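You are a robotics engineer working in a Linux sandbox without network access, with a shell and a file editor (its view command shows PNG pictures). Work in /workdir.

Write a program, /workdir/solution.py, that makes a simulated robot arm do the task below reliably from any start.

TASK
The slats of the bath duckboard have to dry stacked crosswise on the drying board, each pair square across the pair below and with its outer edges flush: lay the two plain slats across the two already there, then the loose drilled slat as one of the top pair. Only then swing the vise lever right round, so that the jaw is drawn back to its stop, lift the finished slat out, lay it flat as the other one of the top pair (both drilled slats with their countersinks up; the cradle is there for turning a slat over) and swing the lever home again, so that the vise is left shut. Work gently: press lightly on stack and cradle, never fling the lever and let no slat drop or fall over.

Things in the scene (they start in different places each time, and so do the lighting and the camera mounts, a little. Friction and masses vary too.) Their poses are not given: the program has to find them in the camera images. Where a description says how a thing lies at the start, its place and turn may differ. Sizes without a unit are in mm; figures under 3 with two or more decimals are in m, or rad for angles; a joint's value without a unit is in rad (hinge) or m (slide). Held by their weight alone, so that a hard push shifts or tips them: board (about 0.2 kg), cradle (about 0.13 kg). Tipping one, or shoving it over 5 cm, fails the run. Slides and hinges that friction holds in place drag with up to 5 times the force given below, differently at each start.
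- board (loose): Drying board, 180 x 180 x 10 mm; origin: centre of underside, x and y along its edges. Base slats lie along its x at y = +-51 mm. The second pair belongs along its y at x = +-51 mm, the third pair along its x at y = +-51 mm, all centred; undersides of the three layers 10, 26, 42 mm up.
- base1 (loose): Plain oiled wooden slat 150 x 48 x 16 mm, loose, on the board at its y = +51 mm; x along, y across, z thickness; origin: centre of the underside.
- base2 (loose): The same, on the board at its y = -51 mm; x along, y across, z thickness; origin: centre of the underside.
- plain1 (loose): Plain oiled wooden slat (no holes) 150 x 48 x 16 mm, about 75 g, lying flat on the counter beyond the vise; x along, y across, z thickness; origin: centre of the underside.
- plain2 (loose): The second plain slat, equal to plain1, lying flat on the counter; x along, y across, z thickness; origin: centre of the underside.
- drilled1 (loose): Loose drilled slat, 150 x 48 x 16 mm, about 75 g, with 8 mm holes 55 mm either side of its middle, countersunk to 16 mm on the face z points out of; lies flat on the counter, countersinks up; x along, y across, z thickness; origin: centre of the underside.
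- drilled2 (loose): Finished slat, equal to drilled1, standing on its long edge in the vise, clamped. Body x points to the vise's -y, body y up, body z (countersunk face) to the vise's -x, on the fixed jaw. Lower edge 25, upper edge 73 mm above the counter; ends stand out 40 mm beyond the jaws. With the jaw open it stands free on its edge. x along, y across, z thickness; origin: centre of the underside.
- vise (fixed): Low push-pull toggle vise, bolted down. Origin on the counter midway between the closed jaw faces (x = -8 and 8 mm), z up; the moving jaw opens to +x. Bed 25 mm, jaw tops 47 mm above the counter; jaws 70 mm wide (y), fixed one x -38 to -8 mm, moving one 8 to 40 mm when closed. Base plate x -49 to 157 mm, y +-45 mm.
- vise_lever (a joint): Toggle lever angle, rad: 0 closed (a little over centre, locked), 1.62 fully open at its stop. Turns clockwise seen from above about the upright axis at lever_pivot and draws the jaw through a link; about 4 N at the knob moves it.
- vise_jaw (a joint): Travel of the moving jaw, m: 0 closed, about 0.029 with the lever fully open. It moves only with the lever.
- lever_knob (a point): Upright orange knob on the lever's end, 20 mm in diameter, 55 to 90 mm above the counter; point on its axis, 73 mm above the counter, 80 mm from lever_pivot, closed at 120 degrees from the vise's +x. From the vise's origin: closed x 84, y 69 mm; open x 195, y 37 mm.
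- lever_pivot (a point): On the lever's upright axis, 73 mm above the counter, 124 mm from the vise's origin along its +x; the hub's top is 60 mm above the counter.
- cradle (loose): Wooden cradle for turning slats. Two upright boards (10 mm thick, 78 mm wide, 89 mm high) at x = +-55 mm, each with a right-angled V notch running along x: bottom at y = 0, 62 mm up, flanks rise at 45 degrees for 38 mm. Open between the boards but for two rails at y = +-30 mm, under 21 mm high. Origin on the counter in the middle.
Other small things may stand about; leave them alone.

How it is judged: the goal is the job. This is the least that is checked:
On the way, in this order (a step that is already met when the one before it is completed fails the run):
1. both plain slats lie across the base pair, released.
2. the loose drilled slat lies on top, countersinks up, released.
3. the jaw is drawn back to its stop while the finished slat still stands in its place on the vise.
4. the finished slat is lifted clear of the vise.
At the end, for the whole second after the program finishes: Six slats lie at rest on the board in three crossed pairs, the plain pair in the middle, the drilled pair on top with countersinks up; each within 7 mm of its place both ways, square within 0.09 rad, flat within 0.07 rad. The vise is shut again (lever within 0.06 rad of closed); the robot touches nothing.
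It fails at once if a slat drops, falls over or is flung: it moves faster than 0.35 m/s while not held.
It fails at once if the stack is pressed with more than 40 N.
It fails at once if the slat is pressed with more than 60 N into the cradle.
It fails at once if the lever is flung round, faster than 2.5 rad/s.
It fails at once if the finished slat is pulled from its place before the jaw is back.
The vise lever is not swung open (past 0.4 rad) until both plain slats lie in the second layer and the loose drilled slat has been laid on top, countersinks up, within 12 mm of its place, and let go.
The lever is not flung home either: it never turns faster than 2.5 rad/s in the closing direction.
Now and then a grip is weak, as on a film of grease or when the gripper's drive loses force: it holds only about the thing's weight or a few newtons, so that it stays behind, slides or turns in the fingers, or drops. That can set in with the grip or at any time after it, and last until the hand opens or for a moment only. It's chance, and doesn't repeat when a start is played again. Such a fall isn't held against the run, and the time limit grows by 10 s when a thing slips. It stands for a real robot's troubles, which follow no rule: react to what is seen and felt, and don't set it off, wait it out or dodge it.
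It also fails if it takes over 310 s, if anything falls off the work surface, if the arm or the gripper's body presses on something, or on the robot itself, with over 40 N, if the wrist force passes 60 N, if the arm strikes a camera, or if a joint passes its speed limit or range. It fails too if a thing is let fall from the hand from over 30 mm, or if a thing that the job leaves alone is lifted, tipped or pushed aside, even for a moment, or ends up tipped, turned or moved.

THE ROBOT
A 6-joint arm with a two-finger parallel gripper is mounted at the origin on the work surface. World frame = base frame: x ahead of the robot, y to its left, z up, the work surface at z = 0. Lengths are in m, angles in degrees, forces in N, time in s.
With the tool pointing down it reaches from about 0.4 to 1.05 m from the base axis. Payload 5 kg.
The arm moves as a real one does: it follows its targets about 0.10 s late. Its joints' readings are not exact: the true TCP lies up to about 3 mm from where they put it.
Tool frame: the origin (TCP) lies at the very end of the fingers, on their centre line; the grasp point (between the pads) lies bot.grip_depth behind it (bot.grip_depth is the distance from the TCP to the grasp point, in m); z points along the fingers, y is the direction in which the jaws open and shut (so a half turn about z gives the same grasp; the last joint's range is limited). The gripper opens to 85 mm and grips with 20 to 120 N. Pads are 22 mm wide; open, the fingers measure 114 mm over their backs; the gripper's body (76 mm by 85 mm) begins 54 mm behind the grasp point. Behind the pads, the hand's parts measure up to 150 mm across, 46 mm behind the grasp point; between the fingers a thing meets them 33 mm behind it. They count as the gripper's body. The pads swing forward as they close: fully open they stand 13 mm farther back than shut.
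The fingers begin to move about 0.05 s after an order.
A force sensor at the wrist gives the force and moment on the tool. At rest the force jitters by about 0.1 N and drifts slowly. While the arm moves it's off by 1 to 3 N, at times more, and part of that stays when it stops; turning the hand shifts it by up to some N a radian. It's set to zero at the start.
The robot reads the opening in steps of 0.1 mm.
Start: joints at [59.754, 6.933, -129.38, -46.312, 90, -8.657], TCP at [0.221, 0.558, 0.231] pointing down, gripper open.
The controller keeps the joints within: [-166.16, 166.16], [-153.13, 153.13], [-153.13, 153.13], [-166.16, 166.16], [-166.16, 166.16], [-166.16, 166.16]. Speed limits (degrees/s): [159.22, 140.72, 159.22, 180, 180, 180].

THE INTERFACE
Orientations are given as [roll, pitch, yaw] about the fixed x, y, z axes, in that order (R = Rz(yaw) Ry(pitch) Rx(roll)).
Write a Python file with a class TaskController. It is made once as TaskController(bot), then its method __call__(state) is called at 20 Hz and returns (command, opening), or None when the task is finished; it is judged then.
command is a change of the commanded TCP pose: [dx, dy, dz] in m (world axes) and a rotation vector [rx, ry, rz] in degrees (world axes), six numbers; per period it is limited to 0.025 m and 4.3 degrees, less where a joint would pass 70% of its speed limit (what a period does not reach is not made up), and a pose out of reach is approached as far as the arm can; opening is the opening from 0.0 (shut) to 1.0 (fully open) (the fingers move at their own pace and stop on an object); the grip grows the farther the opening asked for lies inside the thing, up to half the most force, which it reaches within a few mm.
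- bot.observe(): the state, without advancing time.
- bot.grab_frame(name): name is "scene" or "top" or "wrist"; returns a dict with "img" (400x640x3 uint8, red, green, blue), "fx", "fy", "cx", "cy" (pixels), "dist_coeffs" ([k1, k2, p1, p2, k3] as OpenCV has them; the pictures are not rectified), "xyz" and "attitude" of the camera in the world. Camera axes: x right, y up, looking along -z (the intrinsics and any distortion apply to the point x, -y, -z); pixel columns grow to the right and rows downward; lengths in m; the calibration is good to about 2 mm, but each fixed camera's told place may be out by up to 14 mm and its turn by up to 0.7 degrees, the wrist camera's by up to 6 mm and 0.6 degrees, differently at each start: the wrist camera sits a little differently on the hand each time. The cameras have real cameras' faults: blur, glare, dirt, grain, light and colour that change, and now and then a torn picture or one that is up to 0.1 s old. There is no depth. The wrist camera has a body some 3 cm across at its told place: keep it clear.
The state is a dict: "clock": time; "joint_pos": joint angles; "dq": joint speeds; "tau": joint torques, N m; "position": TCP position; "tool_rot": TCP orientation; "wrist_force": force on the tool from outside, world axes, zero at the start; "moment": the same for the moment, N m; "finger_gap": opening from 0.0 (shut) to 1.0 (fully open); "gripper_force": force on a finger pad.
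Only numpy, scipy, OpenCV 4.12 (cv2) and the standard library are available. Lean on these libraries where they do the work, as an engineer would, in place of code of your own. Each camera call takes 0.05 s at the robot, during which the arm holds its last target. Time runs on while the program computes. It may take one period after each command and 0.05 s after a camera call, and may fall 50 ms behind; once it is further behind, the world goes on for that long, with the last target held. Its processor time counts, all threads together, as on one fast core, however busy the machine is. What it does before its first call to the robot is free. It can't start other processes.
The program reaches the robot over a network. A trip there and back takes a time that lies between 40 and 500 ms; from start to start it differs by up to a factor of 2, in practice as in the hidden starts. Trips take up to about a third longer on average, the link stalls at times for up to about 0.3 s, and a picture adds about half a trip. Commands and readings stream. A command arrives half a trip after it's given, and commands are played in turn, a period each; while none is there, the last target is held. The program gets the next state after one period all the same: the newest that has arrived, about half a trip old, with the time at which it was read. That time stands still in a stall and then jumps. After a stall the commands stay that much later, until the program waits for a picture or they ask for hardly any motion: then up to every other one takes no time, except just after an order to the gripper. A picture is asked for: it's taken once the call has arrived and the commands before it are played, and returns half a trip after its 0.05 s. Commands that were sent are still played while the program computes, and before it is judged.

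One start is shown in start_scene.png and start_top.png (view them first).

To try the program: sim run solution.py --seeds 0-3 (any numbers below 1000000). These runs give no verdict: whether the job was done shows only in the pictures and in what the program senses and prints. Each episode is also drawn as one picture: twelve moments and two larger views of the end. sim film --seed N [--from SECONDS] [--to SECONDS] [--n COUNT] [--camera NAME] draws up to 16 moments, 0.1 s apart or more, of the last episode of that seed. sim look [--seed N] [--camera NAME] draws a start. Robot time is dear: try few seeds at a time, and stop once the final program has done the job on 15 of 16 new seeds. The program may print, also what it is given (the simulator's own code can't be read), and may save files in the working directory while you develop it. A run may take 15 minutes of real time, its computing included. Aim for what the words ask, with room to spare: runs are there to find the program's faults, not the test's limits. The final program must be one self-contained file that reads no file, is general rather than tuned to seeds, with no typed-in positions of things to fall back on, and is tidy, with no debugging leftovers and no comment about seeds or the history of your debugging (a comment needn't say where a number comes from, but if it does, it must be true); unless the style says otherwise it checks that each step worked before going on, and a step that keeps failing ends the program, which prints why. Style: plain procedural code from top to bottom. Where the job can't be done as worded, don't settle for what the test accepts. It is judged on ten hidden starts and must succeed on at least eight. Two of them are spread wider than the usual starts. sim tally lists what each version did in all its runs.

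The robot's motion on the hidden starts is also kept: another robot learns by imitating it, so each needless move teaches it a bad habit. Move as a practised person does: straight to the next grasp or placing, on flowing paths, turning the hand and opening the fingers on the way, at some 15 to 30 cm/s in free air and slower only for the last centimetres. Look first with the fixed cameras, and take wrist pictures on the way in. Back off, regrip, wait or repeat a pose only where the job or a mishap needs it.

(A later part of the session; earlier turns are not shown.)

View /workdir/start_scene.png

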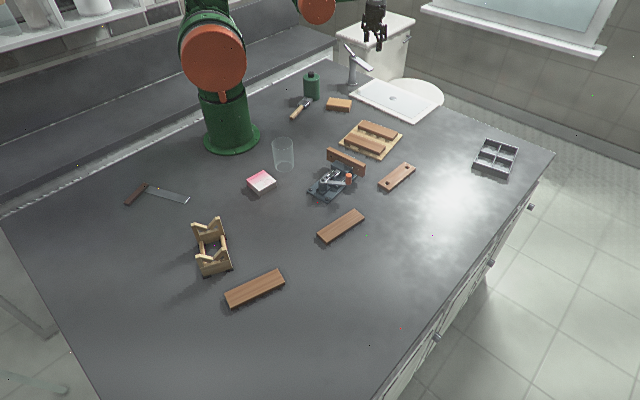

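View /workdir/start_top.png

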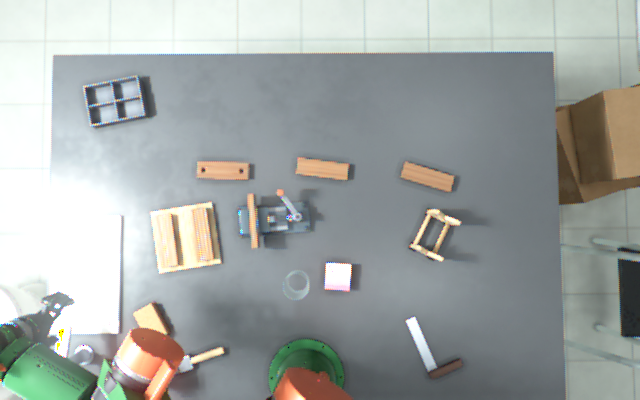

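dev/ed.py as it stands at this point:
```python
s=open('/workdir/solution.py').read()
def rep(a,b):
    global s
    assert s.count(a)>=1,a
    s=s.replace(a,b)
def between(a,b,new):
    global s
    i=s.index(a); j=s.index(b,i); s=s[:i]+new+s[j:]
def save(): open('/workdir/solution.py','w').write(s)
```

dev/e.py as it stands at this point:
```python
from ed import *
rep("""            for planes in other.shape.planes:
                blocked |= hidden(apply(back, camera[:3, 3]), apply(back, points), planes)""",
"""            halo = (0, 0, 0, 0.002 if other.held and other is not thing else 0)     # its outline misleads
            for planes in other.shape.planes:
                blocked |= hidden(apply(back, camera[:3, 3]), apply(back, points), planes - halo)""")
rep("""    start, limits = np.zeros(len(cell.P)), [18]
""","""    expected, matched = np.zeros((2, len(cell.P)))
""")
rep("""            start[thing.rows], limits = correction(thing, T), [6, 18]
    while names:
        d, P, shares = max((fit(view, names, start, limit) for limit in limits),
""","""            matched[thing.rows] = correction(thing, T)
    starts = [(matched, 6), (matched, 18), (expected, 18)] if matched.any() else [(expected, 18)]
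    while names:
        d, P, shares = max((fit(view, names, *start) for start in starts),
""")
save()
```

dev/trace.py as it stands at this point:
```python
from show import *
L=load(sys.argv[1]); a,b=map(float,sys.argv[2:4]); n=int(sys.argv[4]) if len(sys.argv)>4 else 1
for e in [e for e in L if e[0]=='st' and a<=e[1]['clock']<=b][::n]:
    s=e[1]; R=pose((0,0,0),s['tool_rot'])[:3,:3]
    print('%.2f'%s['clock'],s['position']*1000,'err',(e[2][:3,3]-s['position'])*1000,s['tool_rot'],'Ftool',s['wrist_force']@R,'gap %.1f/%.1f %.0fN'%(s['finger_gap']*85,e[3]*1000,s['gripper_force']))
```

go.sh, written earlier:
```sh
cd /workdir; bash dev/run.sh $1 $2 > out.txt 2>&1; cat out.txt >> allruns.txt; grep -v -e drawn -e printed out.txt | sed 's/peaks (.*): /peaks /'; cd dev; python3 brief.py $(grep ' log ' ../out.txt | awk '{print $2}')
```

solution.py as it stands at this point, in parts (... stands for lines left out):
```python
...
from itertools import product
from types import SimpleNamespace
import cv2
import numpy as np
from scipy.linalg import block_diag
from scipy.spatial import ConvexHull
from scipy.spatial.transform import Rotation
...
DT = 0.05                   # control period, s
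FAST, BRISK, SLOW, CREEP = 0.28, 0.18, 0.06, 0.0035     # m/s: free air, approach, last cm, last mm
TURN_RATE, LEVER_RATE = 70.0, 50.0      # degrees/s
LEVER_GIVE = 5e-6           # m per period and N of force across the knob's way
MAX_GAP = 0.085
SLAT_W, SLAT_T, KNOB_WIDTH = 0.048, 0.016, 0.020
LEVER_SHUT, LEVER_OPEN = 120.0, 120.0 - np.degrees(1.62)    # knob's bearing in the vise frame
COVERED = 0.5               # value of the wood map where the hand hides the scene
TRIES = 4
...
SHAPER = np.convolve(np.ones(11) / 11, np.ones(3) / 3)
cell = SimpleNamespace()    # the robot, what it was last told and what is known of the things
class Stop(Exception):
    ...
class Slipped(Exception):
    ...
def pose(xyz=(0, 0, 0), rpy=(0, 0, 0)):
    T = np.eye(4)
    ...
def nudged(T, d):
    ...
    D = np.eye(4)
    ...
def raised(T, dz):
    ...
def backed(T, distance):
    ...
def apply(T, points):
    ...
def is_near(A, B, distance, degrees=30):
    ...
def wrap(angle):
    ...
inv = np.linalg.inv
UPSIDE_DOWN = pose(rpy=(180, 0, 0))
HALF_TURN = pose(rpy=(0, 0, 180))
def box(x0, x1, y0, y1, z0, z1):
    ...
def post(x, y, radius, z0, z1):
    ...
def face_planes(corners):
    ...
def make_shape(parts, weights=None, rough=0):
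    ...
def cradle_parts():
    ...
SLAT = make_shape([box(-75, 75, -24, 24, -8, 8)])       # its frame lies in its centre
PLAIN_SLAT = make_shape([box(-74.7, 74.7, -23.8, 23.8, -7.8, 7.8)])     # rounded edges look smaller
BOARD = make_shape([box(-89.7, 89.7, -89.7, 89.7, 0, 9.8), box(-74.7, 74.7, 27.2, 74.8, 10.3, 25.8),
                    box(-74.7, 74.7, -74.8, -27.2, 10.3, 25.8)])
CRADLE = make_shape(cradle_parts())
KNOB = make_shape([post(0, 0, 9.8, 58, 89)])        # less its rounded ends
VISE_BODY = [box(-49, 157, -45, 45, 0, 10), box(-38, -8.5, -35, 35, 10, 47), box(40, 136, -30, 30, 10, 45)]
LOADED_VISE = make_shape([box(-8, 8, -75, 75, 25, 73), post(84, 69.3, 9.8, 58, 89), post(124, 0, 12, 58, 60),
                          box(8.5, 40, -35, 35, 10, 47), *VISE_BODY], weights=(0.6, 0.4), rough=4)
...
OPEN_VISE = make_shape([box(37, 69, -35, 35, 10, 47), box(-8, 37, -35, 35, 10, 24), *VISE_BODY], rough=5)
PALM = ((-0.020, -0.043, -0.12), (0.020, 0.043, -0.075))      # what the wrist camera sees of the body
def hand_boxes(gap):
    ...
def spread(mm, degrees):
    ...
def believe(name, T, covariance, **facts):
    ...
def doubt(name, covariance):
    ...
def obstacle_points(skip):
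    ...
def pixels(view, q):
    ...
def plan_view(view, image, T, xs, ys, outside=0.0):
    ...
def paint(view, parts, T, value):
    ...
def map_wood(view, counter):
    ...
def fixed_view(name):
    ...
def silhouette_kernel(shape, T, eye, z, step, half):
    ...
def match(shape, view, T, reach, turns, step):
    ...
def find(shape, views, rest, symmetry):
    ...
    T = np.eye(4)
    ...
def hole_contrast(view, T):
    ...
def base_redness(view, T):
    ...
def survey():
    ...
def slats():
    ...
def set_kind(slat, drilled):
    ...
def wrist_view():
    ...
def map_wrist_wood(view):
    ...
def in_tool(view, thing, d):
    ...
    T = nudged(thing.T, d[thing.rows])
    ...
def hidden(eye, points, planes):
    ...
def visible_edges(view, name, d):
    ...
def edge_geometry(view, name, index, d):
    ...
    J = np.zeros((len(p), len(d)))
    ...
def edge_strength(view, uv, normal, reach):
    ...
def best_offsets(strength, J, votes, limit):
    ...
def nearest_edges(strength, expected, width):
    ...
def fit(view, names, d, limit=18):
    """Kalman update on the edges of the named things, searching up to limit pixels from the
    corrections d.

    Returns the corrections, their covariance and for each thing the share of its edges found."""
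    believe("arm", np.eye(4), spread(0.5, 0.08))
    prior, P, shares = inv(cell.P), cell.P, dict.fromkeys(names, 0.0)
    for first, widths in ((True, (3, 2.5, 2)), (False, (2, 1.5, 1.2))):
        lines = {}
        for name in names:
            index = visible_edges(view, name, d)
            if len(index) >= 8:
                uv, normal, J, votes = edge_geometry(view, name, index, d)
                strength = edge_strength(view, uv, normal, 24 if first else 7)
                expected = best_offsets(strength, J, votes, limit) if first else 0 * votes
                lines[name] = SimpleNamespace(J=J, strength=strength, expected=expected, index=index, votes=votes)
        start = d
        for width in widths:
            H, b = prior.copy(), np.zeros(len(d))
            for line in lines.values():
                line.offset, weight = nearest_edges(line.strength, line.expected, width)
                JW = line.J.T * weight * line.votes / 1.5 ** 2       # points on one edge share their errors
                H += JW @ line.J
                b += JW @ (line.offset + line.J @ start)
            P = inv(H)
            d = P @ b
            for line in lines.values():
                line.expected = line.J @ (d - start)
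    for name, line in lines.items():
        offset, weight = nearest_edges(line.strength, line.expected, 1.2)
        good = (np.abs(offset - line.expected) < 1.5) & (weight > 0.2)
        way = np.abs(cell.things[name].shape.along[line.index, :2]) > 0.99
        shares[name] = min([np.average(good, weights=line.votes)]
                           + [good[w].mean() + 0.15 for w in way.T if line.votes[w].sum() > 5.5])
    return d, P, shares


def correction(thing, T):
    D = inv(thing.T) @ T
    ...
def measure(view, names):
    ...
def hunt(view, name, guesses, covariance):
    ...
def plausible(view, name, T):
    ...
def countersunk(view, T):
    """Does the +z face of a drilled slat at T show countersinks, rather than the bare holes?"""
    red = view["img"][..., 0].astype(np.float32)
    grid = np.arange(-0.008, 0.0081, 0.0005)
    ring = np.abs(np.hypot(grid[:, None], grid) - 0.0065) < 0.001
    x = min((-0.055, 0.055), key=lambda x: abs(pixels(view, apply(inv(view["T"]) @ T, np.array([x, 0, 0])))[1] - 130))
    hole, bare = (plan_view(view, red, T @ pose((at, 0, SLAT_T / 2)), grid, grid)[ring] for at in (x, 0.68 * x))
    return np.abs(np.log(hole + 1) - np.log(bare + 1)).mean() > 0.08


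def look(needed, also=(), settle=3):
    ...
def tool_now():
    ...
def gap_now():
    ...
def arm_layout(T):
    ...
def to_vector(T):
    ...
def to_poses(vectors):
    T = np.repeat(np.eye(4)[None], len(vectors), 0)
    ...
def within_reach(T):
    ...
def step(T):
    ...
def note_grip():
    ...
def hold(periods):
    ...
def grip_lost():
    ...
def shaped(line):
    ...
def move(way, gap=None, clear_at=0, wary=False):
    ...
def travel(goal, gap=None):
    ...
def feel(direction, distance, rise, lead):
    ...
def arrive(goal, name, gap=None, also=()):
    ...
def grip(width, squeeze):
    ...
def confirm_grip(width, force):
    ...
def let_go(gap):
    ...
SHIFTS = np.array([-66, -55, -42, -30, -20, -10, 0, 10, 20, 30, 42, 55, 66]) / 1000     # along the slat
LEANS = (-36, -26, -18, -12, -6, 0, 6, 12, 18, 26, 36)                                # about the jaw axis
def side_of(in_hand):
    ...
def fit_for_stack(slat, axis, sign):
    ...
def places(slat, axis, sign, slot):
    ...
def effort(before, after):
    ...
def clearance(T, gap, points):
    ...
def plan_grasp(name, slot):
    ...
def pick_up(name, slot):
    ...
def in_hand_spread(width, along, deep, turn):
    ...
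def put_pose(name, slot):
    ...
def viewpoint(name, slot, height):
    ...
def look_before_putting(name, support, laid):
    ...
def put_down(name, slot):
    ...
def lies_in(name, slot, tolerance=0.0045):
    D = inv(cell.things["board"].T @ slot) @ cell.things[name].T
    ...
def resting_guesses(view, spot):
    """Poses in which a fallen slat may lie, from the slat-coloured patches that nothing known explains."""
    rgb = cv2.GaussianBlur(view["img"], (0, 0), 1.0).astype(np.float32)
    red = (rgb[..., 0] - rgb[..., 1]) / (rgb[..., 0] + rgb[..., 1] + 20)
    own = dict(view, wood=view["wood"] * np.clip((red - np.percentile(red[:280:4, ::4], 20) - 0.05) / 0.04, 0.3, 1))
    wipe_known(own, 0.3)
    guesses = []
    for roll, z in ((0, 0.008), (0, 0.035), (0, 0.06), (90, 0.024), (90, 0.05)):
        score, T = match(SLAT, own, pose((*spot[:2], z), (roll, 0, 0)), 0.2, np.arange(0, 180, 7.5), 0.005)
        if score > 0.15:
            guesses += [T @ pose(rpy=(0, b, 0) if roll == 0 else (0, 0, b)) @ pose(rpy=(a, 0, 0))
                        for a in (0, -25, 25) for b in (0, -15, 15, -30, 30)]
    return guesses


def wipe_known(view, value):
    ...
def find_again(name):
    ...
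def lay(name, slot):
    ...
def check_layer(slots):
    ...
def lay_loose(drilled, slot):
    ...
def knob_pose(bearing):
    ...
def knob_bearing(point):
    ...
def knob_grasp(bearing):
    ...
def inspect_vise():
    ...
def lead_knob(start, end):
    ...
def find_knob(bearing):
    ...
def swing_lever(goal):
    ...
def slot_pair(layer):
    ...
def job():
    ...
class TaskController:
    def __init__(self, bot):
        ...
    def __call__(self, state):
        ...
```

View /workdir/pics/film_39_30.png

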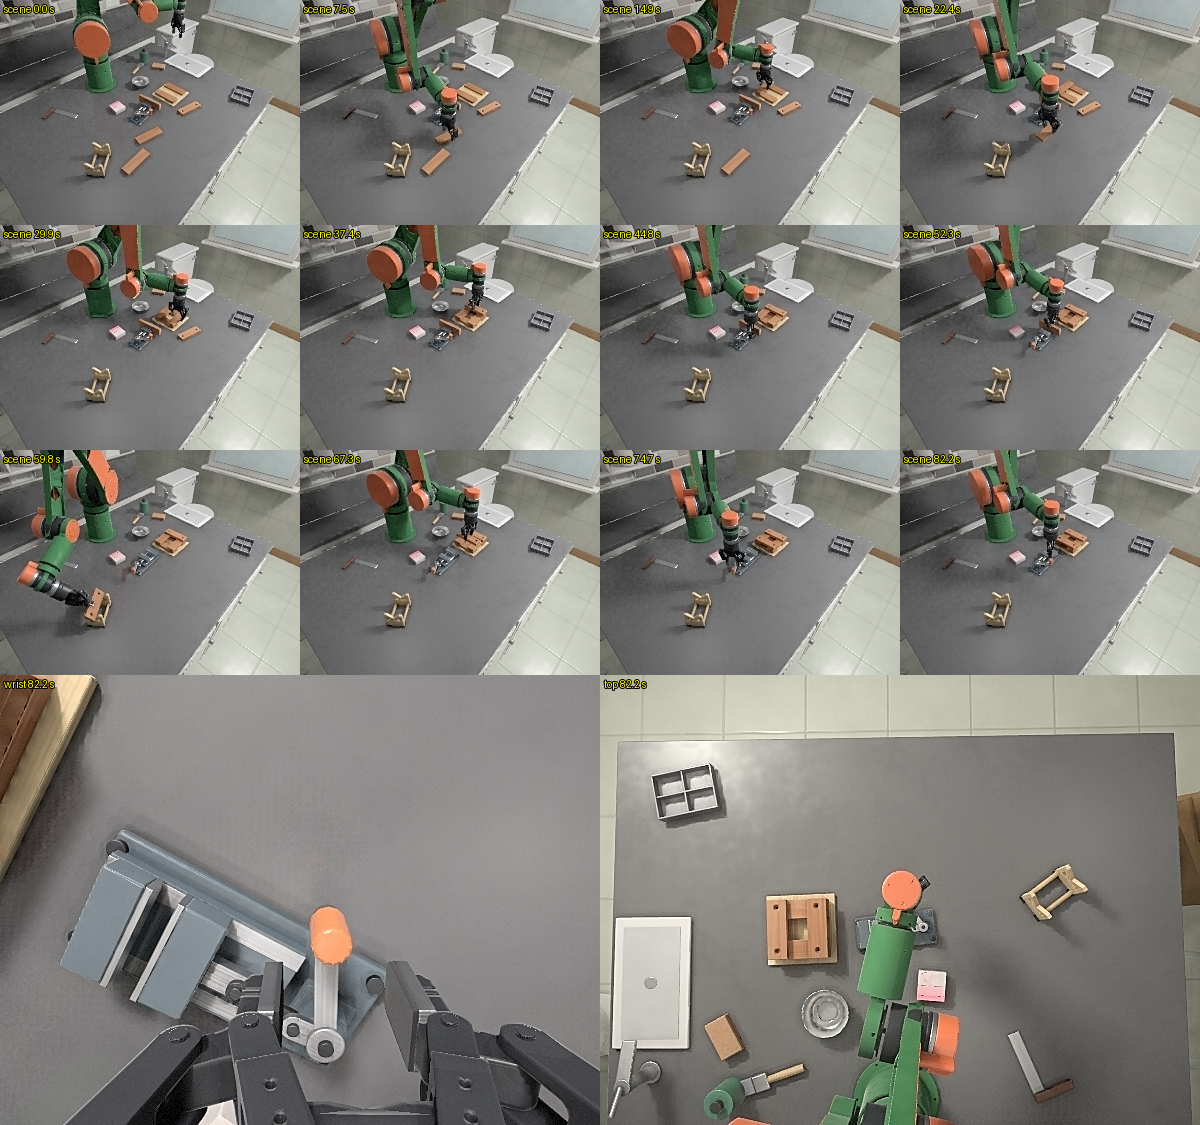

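```bash
cd /workdir/dev && cat > flip.py <<'E'

_cs=countersunk
def countersunk(view,T):
    red = view["img"][..., 0].astype(np.float32)
    grid = np.arange(-0.008, 0.0081, 0.0005)
    ring = np.abs(np.hypot(grid[:, None], grid) - 0.0065) < 0.001
    out=[]
    for x in (-.055,.055):
        hole, bare = (plan_view(view, red, T @ pose((at, 0, SLAT_T / 2)), grid, grid)[ring] for at in (x, 0.68 * x))
        out.append(np.abs(np.log(hole + 1) - np.log(bare + 1)).mean().round(3))
    r=_cs(view,T); print('countersunk',cell.state['clock'],out,r); return r
_iv=inspect_vise
def inspect_vise():
    yield from _iv()
    t=cell.things['finished slat']; t.T=t.T@pose(rpy=(0,180,0)); t.side_known=False
_ll=lay_loose
def lay_loose(drilled,slot):
    if drilled:
        for s in slats().values():
            if s.slot is None: s.side_known=False
    yield from _ll(drilled,slot)
E
cd ..; bash dev/go.sh 31-32 dev/flip.py
```

```text
seed 31: ran (93.68 s, 1.58 s of it while the program computed)
  peaks {'wrist_N': 32.5, 'joint_speed': 0.46}
    log 221703_13285
    countersunk 29.7 [np.float32(0.295), np.float32(0.306)] True
    countersunk 61.225 [np.float32(0.044), np.float32(0.056)] False
    done: six slats are stacked and the vise is shut
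seed 32: ran (89.86 s, 1.75 s of it while the program computed)
  peaks {'wrist_N': 31.37, 'joint_speed': 0.47}
    log 221703_13286
    countersunk 29.4333 [np.float32(0.446), np.float32(0.357)] True
    countersunk 58.3 [np.float32(0.043), np.float32(0.05)] False
    done: six slats are stacked and the vise is shut
2 run
221703_13285 [ 0.4 -0.7 -1.6] 3.6/14N [ 0.5 -1.2 -0.2] 3.6/18N [1.2 1.5 0.7] 1.9/14N 1.5/32N [  48.5 -525.1   33.4] 3.3/13N [  36.2 -545.5   32.9] 2.1/14N [0.6 0.5 0.8] 2.3/12N (33N) 0.4/29N 
    low: ['79:slat 2 0.67']
221703_13286 [ 2.2 -0.4  0.3] 2.9/19N [-0.3 -0.3 -1.3] 3.0/22N [0.2 1.4 0.8] 1.8/18N (32N) 0.2/30N [ 200.6 -587.8   33.9] 2.2/9N [ 187.7 -608.8   33.6] 2.3/12N [0.2 0.6 0.8] 1.8/26N (32N) 0.2/26N 
    low: ['79:finished slat 0.65']
```

```bash
cd /workdir; sed -i 's/np.log(bare + 1)).mean() > 0.08/np.log(bare + 1)).mean() > 0.13/' solution.py; grep drawn out.txt; head -20 dev/t5.py; ls data | head -30; awk 'length>110{print FILENAME":"NR": "length}' solution.py; python3 -m pyflakes solution.py
```

```text
seed 31 drawn, picture: /workdir/pics/film_41_31.png
seed 32 drawn, picture: /workdir/pics/film_41_32.png
from show import *
import time
for fn in sorted(glob.glob('/workdir/data/p0_*'),key=lambda s:int(s.split('_')[1])):
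    st,F=pickle.load(open(fn,'rb')); t=time.process_time()
    cell.bot=SimpleNamespace(grab_frame=lambda n:F[n]); cell.things={}; cell.P=np.zeros((0,0)); survey()
    print('%.2f'%(time.process_time()-t),' | '.join('%s %s %d %s'%(n,(t.T[:2,3]*1000).astype(int),np.degrees(np.arctan2(t.T[1,0],t.T[0,0])),'%.2f'%t.holes if hasattr(t,'holes') else '') for n,t in cell.things.items()))
p0_0_71452.pkl
p0_10_98335.pkl
p0_11_98848.pkl
p0_12_98890.pkl
p0_13_98978.pkl
p0_14_2675.pkl
p0_15_2920.pkl
p0_1_71772.pkl
p0_2_88423.pkl
p0_3_88447.pkl
p0_4_88514.pkl
p0_5_88541.pkl
p0_6_93473.pkl
p0_7_93597.pkl
p0_8_93601.pkl
p0_9_93850.pkl
p1_9362786.pkl
p1_9367385.pkl
r_219865_6556.pkl
r_220195_8457.pkl
r_220195_8458.pkl
r_220195_8459.pkl
r_220450_13808.pkl
r_220450_13809.pkl
r_220450_13811.pkl
r_220450_13814.pkl
r_220882_19824.pkl
r_220882_19825.pkl
r_220882_19826.pkl
r_220882_19827.pkl
solution.py:489: 114
solution.py:573: 118
solution.py:574: 112
solution.py:980: 116
```

```bash
cd /workdir/dev; cat > t20.py <<'E'
import glob,pickle,cv2,numpy as np
I=[]
for fn in sorted(glob.glob('/workdir/data/p0_*'),key=lambda s:int(s.split('_')[1])):
    st,F=pickle.load(open(fn,'rb')); I.append(F['scene']['img'][20:320,60:560,::-1])
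cv2.imwrite('/workdir/m.png',np.vstack([np.hstack(I[i:i+4]) for i in range(0,16,4)]))
E
python3 t20.py
```

View /workdir/m.png

View /workdir/pics/film_41_32.png

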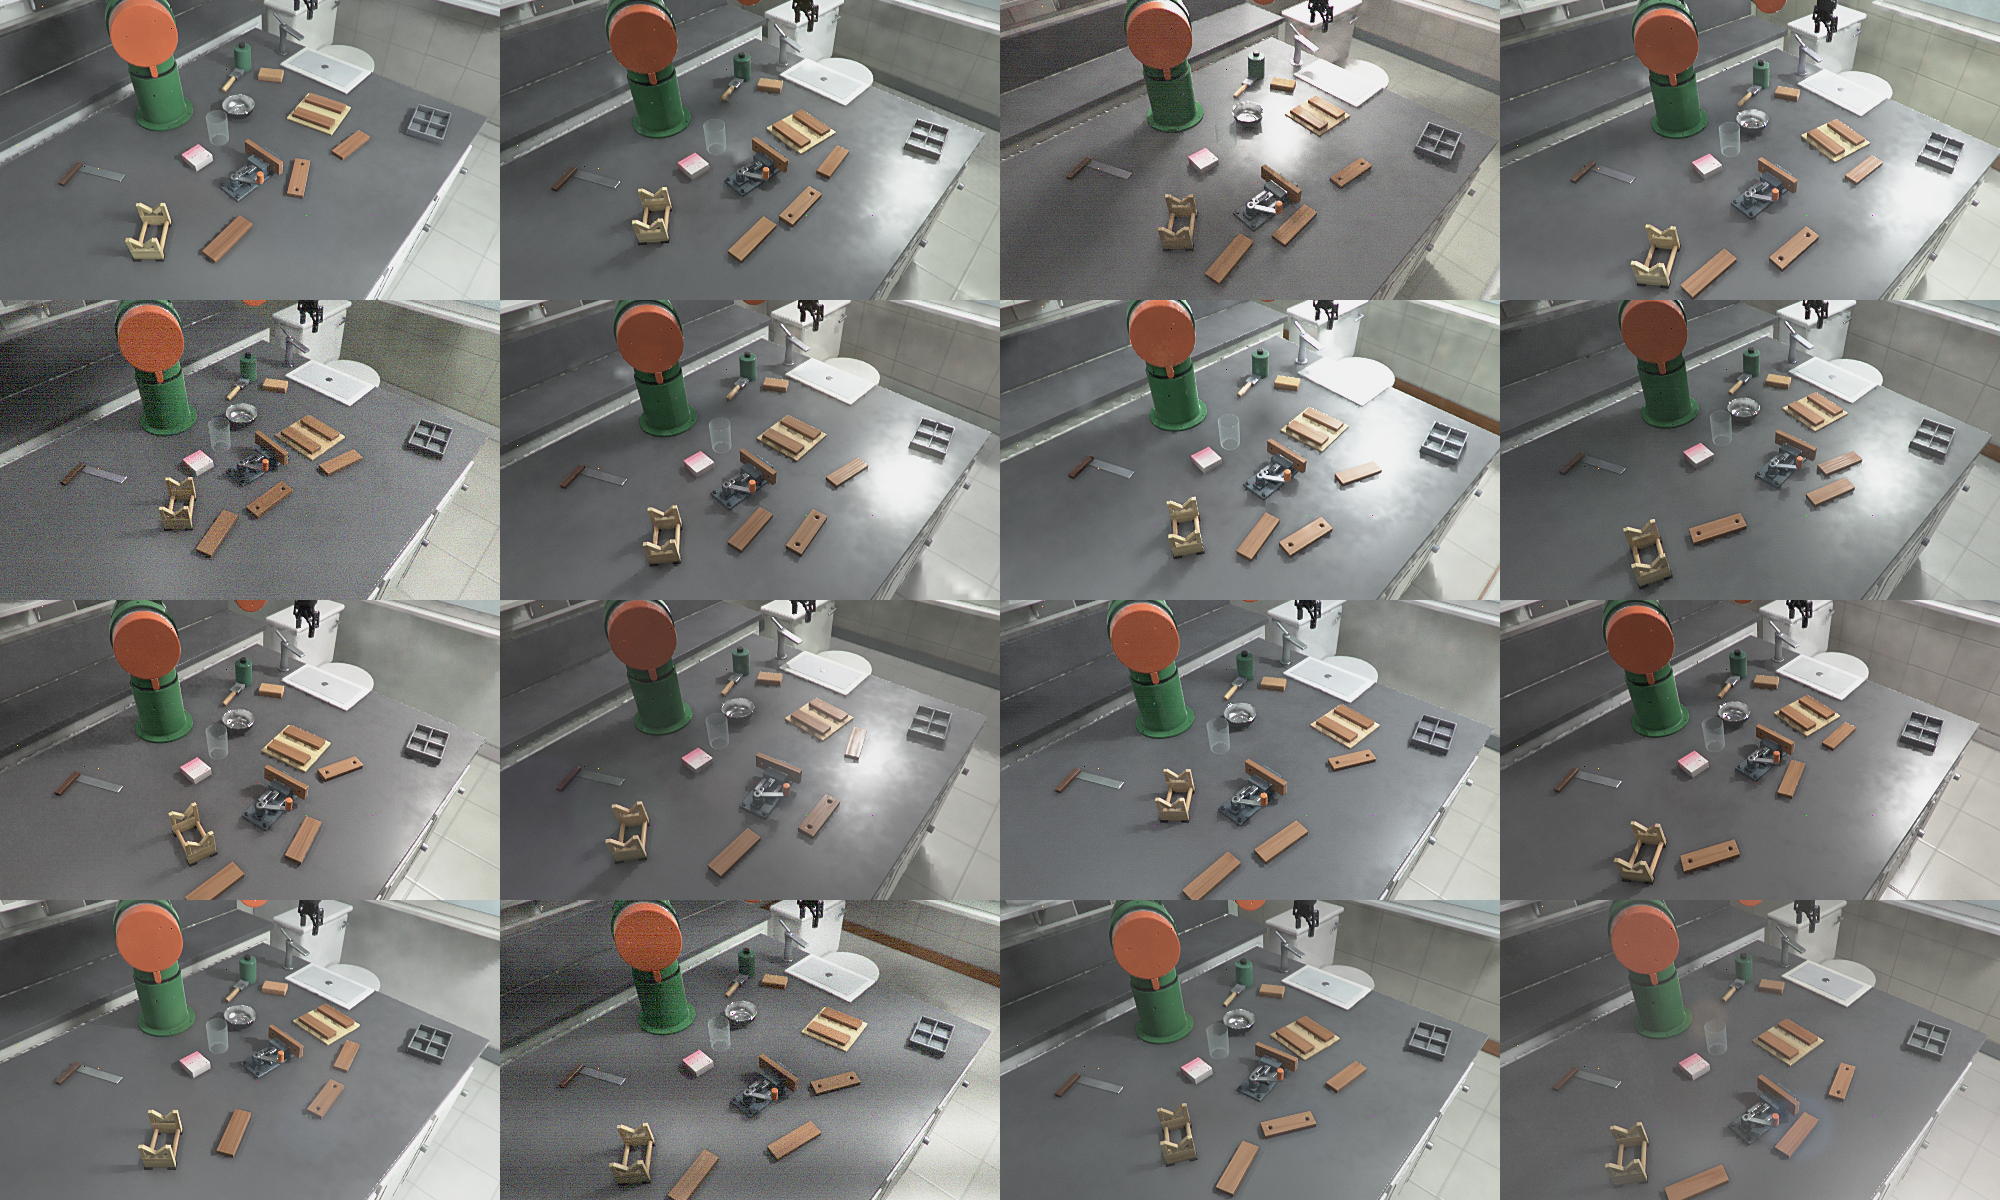

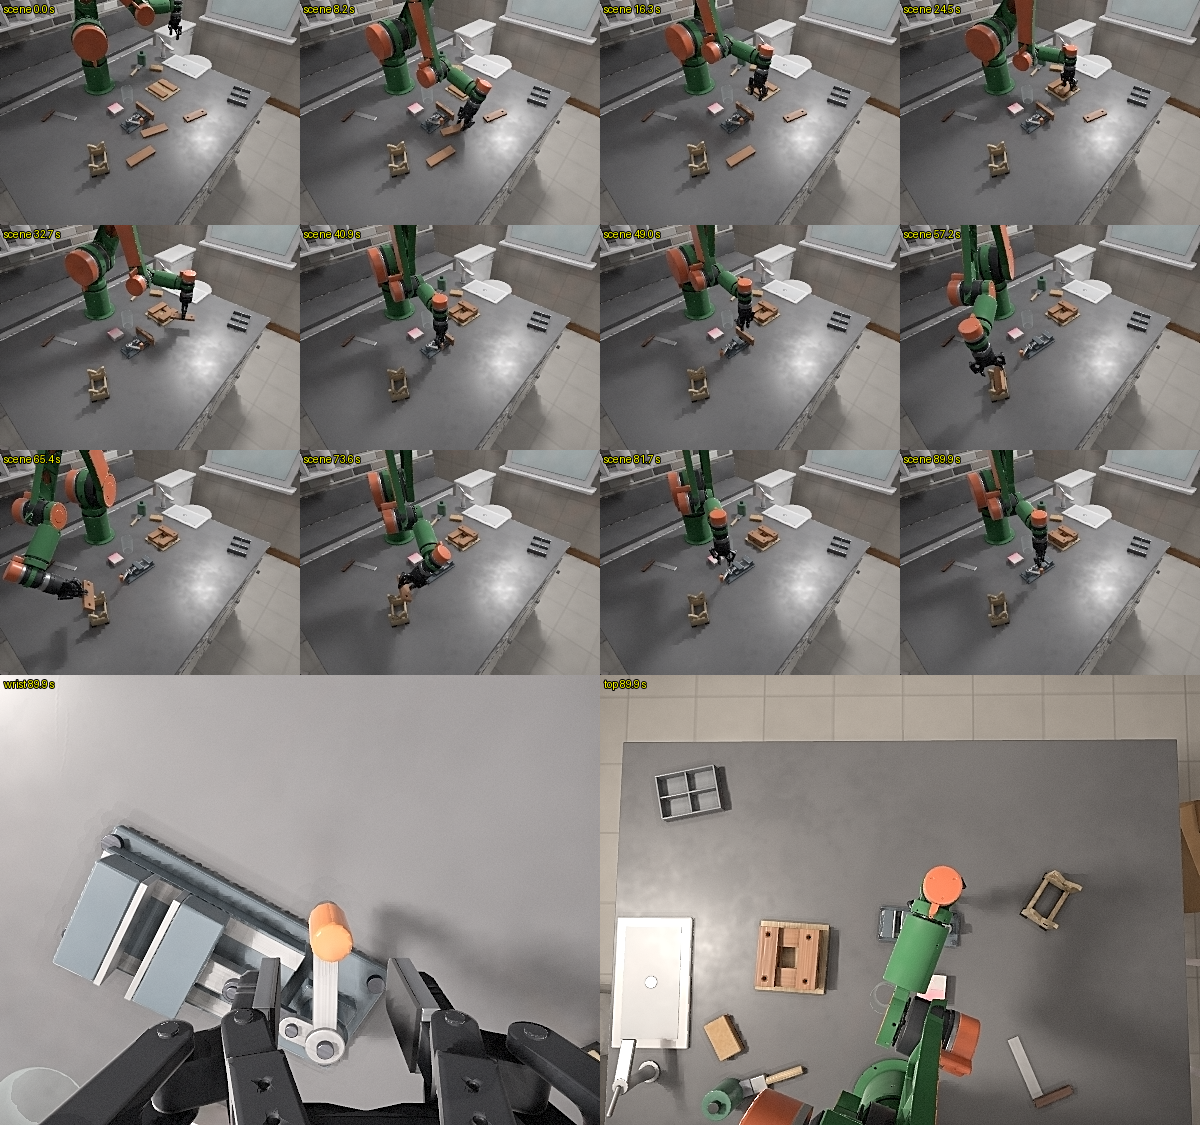

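```bash
cd /workdir/dev; cat > e.py <<'E'
from ed import *
rep("""                lines[name] = SimpleNamespace(J=J, strength=strength, expected=expected, index=index, votes=votes)
""","""                lines[name] = SimpleNamespace(J=J, strength=strength, expected=expected,
                                              index=index, votes=votes)
""")
between("""    x = min((-0.055, 0.055), key""","""    return np.abs(np.log(hole""","""    holes = np.array([(-0.055, 0, 0), (0.055, 0, 0)])
    rows = pixels(view, apply(inv(view["T"]) @ T, holes))[:, 1]
    x = holes[np.abs(rows - 130).argmin(), 0]       # the one that the fingers do not hide
    hole, bare = (plan_view(view, red, T @ pose((at, 0, SLAT_T / 2)), grid, grid)[ring]
                  for at in (x, 0.68 * x))
""")
rep("""    own = dict(view, wood=view["wood"] * np.clip((red - np.percentile(red[:280:4, ::4], 20) - 0.05) / 0.04, 0.3, 1))
""","""    red -= np.percentile(red[:280:4, ::4], 20)
    own = dict(view, wood=view["wood"] * np.clip((red - 0.05) / 0.04, 0.3, 1))
""")
save()
E
python3 e.py; cd ..;  bash dev/go.sh 23,33-35 dev/drop.py
```

```text
seed 23: ran (123.71 s, 8.32 s of it while the program computed)
  peaks {'wrist_N': 31.14, 'joint_speed': 0.45}
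    log 221838_17332
    drop ['slat 1'] at 32.5 [ 0.56  -0.235  0.005]
    slat 1 is not where it should be: looking for it
    found slat 1 35.8 [ 0.566 -0.236  0.011] [ 2. -1. 75.] 1.0
    drop ['finished slat'] at 65.0 [ 0.402 -0.269  0.163]
    finished slat is not where it should be: looking for it
    found finished slat 67.5 [ 0.428 -0.238  0.072] [  0.   1. 143.] 0.71
    the grip on finished slat is weak: letting go
    the grip on finished slat is weak: letting go
    finished slat is not where it should be: looking for it
    found finished slat 75.8 [ 0.426 -0.243  0.05 ] [ 16.   3. 143.] 0.77
    finished slat is not where it should be: looking for it
    found finished slat 80.0 [ 0.427 -0.241  0.064] [ 18.  -0. 143.] 0.71
    the grip on finished slat is weak: letting go
    the grip on finished slat is weak: letting go
    finished slat is not where it should be: looking for it
    found finished slat 88.5 [ 0.43  -0.237  0.065] [ 19.   2. 143.] 0.71
    the grip on finished slat is weak: letting go
    the grip on finished slat is weak: letting go
    finished slat is not where it should be: looking for it
    found finished slat 96.8 [ 0.433 -0.233  0.059] [ 15.  -1. 143.] 0.65
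    the grip on finished slat is weak: letting go
    the grip on finished slat is weak: letting go
    finished slat is not where it should be: looking for it
    found finished slat 105.1 [ 0.437 -0.229  0.057] [ 11.   2. 143.] 0.75
    the grip on finished slat is weak: letting go
    the grip on finished slat is weak: letting go
    finished slat is not where it should be: looking for it
    found finished slat 113.4 [ 0.438 -0.227  0.062] [ 18.   2. 143.] 0.83
    the grip on finished slat is weak: letting go
    the grip on finished slat is weak: letting go
    finished slat is not where it should be: looking for it
    found finished slat 121.7 [ 0.441 -0.223  0.062] [ 18.   2. 143.] 0.83
    stopped: finished slat cannot be brought into its place
seed 33: ran (101.34 s, 3.46 s of it while the program computed)
  peaks {'wrist_N': 34.85, 'joint_speed': 0.5}
    log 221838_17333
    drop ['slat 2'] at 7.9 [0.631 0.279 0.   ]
    slat 2 is not where it should be: looking for it
    found slat 2 11.0 [0.629 0.28  0.011] [ 7. -1. 74.] 1.0
    drop ['slat 3'] at 42.9 [0.67  0.13  0.104]
    slat 3 is not where it should be: looking for it
    found slat 3 45.7 [0.617 0.238 0.011] [-5. -1. 44.] 1.0
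    done: six slats are stacked and the vise is shut
seed 34: stopped at 10.62 s: the force at the wrist passed 60 N (10.62 s, 1.35 s of it while the program computed)
  peaks {'wrist_N': 65.36, 'joint_speed': 0.2}
    log 221838_17336
    found slat 3 9.5 [ 0.     0.    -0.008] [-180.    1.   -0.] 0.94
    drop ['slat 3'] at 10.1 [0.4   0.283 0.082]
seed 35: stopped at 78.68 s: the force at the wrist passed 60 N (78.68 s, 4.32 s of it while the program computed)
  peaks {'wrist_N': 77.35, 'joint_speed': 0.71}
    log 221839_17334
    drop ['slat 1'] at 20.7 [ 0.603 -0.259  0.068]
    slat 1 is not where it should be: looking for it
    found slat 1 24.5 [ 0.574 -0.151  0.009] [ 1.  1. 99.] 0.83
    drop ['finished slat'] at 61.7 [ 0.449 -0.129  0.147]
    finished slat is not where it should be: looking for it
    found finished slat 64.3 [ 0.413 -0.299  0.022] [ -3.   2. 146.] 0.95
    the grip on finished slat is weak: letting go
    drop ['finished slat'] at 72.4 [0.47  0.006 0.118]
    finished slat is not where it should be: looking for it
    found finished slat 75.0 [0.432 0.12  0.041] [-29.  16. 179.] 0.92
4 run
221838_17332 [-0.2  0.5 -0.3] 3.4/9N [-0.2  0.7 -0.5] 3.3/11N [-110.8  581.9  -41.3] [-0.9 -1.   0.5] 1.5/15N (32N) 1.0/29N [ 25.7 501.8  20.2] [ 26.5 506.6  -1.7] [ 26.2 504.5  12.3] [ 23.6 500.6  13.9] [ 21.  495.5   7.1] [ 18.2 491.7   5. ] [ 17.  489.2  10.9] [ 14.4 485.1  11.1] 
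    low: ['68:cradle 0.68', '70:finished slat 0.65', '72:finished slat 0.55', '73:finished slat 0.65', '76:cradle 0.57', '78:finished slat 0.42', '78:finished slat 0.42', '80:cradle 0.66', '82:finished slat 0.65', '84:finished slat 0.20', '86:finished slat 0.20', '88:cradle 0.63', '91:finished slat 0.65', '93:finished slat 0.15', '94:finished slat 0.20', '97:finished slat 0.65', '97:cradle 0.62', '97:finished slat 0.68', '101:finished slat 0.35', '102:finished slat 0.15', '105:cradle 0.61', '107:finished slat 0.65', '109:finished slat 0.27', '111:finished slat 0.31', '113:cradle 0.66', '115:finished slat 0.62', '117:finished slat 0.29', '119:finished slat 0.29', '122:cradle 0.66', '122:finished slat 0.68']
221838_17333 [ 91.1 196.3 -23.5] [-0.5  0.7 -0.2] 1.7/12N [-0.2  0.8 -0.7] 3.4/10N [-140.3  181.3  -38.7] [-0.7 -1.   1. ] 4.8/8N (24N) 1.3/37N [ -0.9 589.3  34.2] 3.3/20N [-0.4 -0.5  1.5] 2.0/10N (28N) 0.3/32N 
    low: ['46:board 0.66', '50:slat 3 0.29', '86:slat 1 0.66']
221838_17336  
    low: []
221839_17334 [-0.  -0.7 -1.1] 3.2/17N [-491.7   28.4  -23.9] [ 0.  -0.8 -0.3] 2.6/12N [1.  0.5 0.7] 1.5/13N (33N) 0.7/26N [-162.3 -562.4  -27. ] [ -74.6 -152.9   -9.7] 
    low: ['32:board 0.66', '32:slat 3 0.69', '69:finished slat 0.53', '70:finished slat 0.60']
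```

```bash
cd /workdir/dev; grep drawn ../out.txt; python3 trace.py 221838_17336 9.0 10.7; python3 show.py 221838_17336 0 1 2 3 4
```

View /workdir/m.png

```text
seed 23 drawn, picture: /workdir/pics/film_45_23.png
seed 33 drawn, picture: /workdir/pics/film_45_33.png
seed 34 drawn, picture: /workdir/pics/film_45_34.png
seed 35 drawn, picture: /workdir/pics/film_45_35.png
9.05 [409.7 282.9  85.8] err [-12.6   4.7  -0.5] [179.8  -0.2  92.3] Ftool [-0.  -0.6  0.8] gap 47.1/38.0 30N
9.09 [405.9 284.7  86.1] err [-8.8  2.9 -0.7] [179.9  -0.2  92.9] Ftool [ 0.4 -0.6  1.4] gap 47.1/38.0 30N
9.15 [401.8 286.4  86.1] err [-4.7  1.2 -0.7] [179.9  -0.2  93.4] Ftool [ 0.7 -0.7  1.1] gap 47.1/38.0 30N
9.20 [399.4 287.3  85.9] err [-2.3  0.1 -0.8] [179.9  -0.1  93.7] Ftool [ 0.7 -0.2  0.7] gap 47.1/38.0 30N
9.60 [397.7 287.8  85.8] err [-0.4 -1.  -1.2] [180.   -0.1  94. ] Ftool [0.1 0.4 0.8] gap 47.1/38.0 30N
9.66 [397.7 287.8  85.8] err [-0.1 -2.2 -2.2] [180.   -0.1  94. ] Ftool [-0.   0.2  1. ] gap 47.1/38.0 30N
9.70 [397.7 287.8  85.8] err [ 0.5 -4.  -3.9] [180.   -0.1  94. ] Ftool [-0.   0.4  0.8] gap 47.1/38.0 30N
9.76 [397.7 287.8  85.8] err [ 1.2 -6.2 -6.1] [180.   -0.1  94. ] Ftool [0.1 0.5 1.1] gap 47.1/38.0 30N
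9.79 [397.6 287.8  85.8] err [ 1.9 -8.5 -9. ] [180.   -0.1  94. ] Ftool [0.1 0.5 1.2] gap 47.1/38.0 30N
9.85 [397.6 287.8  85.9] err [  2.6 -10.9 -12.5] [179.9  -0.1  94. ] Ftool [0.1 0.2 1. ] gap 47.1/38.0 30N
9.89 [397.9 287.6  86. ] err [  3.1 -13.1 -16.4] [179.9  -0.2  94. ] Ftool [0.2 0.2 1. ] gap 47.1/38.0 30N
9.95 [398.5 286.8  85.6] err [  3.2 -14.6 -20.1] [179.8  -0.2  94. ] Ftool [0.5 0.  0.8] gap 47.1/38.0 30N
10.00 [399.2 285.4  84.5] err [  3.2 -15.6 -23.4] [179.7  -0.2  93.9] Ftool [0.8 0.3 0.4] gap 47.1/38.0 30N
10.05 [400.1 283.2  82.5] err [  3.1 -15.8 -26. ] [179.7  -0.1  93.9] Ftool [0.2 0.5 0.8] gap 47.1/38.0 30N
10.10 [400.8 280.6  79.5] err [  3.  -15.4 -27.6] [179.7  -0.   93.8] Ftool [0.5 0.7 0.3] gap 47.1/38.0 30N
10.15 [401.3 277.8  75.5] err [  3.1 -14.4 -28. ] [179.8   0.1  93.6] Ftool [0.1 0.2 1.2] gap 47.1/38.0 30N
10.20 [401.3 275.   70.8] err [  3.4 -12.9 -27.1] [179.9   0.2  93.5] Ftool [0.8 0.7 1.6] gap 47.1/38.0 30N
10.25 [401.2 272.3  65.8] err [  3.7 -10.7 -25.4] [-179.9    0.3   93.4] Ftool [0.3 0.4 0.8] gap 47.1/38.0 30N
10.30 [401.1 269.6  60.9] err [  3.9  -8.2 -22.8] [-179.8    0.4   93.4] Ftool [ 0.5 -0.3 -0.8] gap 50.6/38.0 0N
10.35 [401.1 267.   56. ] err [  3.8  -5.7 -19.5] [-179.8    0.5   93.3] Ftool [ 0.2 -0.4 -0.7] gap 57.7/38.0 0N
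10.40 [401.3 264.6  51. ] err [  3.6  -3.3 -15.7] [-179.7    0.6   93.2] Ftool [ 0.4  0.2 -0. ] gap 59.2/38.0 0N
10.46 [401.6 262.3  45.3] err [  3.4  -0.9 -10.7] [-179.6    0.7   93.1] Ftool [ 0.6 -0.1  0.4] gap 59.3/38.0 0N
10.48 [401.6 261.5  43. ] err [ 3.3 -0.1 -8.8] [-179.6    0.7   93.1] Ftool [-0.1 -0.1  0.6] gap 57.8/38.0 0N
0 5.0 [{'slat 3': 1.0}, {'slat 3': 1.0}, {'slat 3': 1.0}] 55ms mount [-0.3  0.1  2.2] [0. 0. 0.] sd [3.3 3.2 1.7] Fmax 2
1 7.2 [{'slat 3': 1.0}] 4ms mount [0.  1.7 0.9] [ 0.1 -0.1  0. ] sd [0.9 1.8 0.9] Fmax 2
2 9.5 [{'slat 3': 0.94}] 8ms mount [0.  1.7 0.8] [ 0.1 -0.1  0. ] sd [0.9 1.8 0.9] Fmax 5
3 9.5 [{'slat 3': 0.94}] 3ms mount [0.  1.7 0.8] [ 0.1 -0.  -0. ] sd [0.9 1.5 0.8] Fmax 0
4 9.5 [{'board': 0.95}, {'board': 0.95}, {'board': 0.96}] 51ms mount [-0.   1.9  1.2] [0.2 0.1 0. ] sd [0.8 1.4 0.8] Fmax 0
   9.5 descend to z 31.5
```

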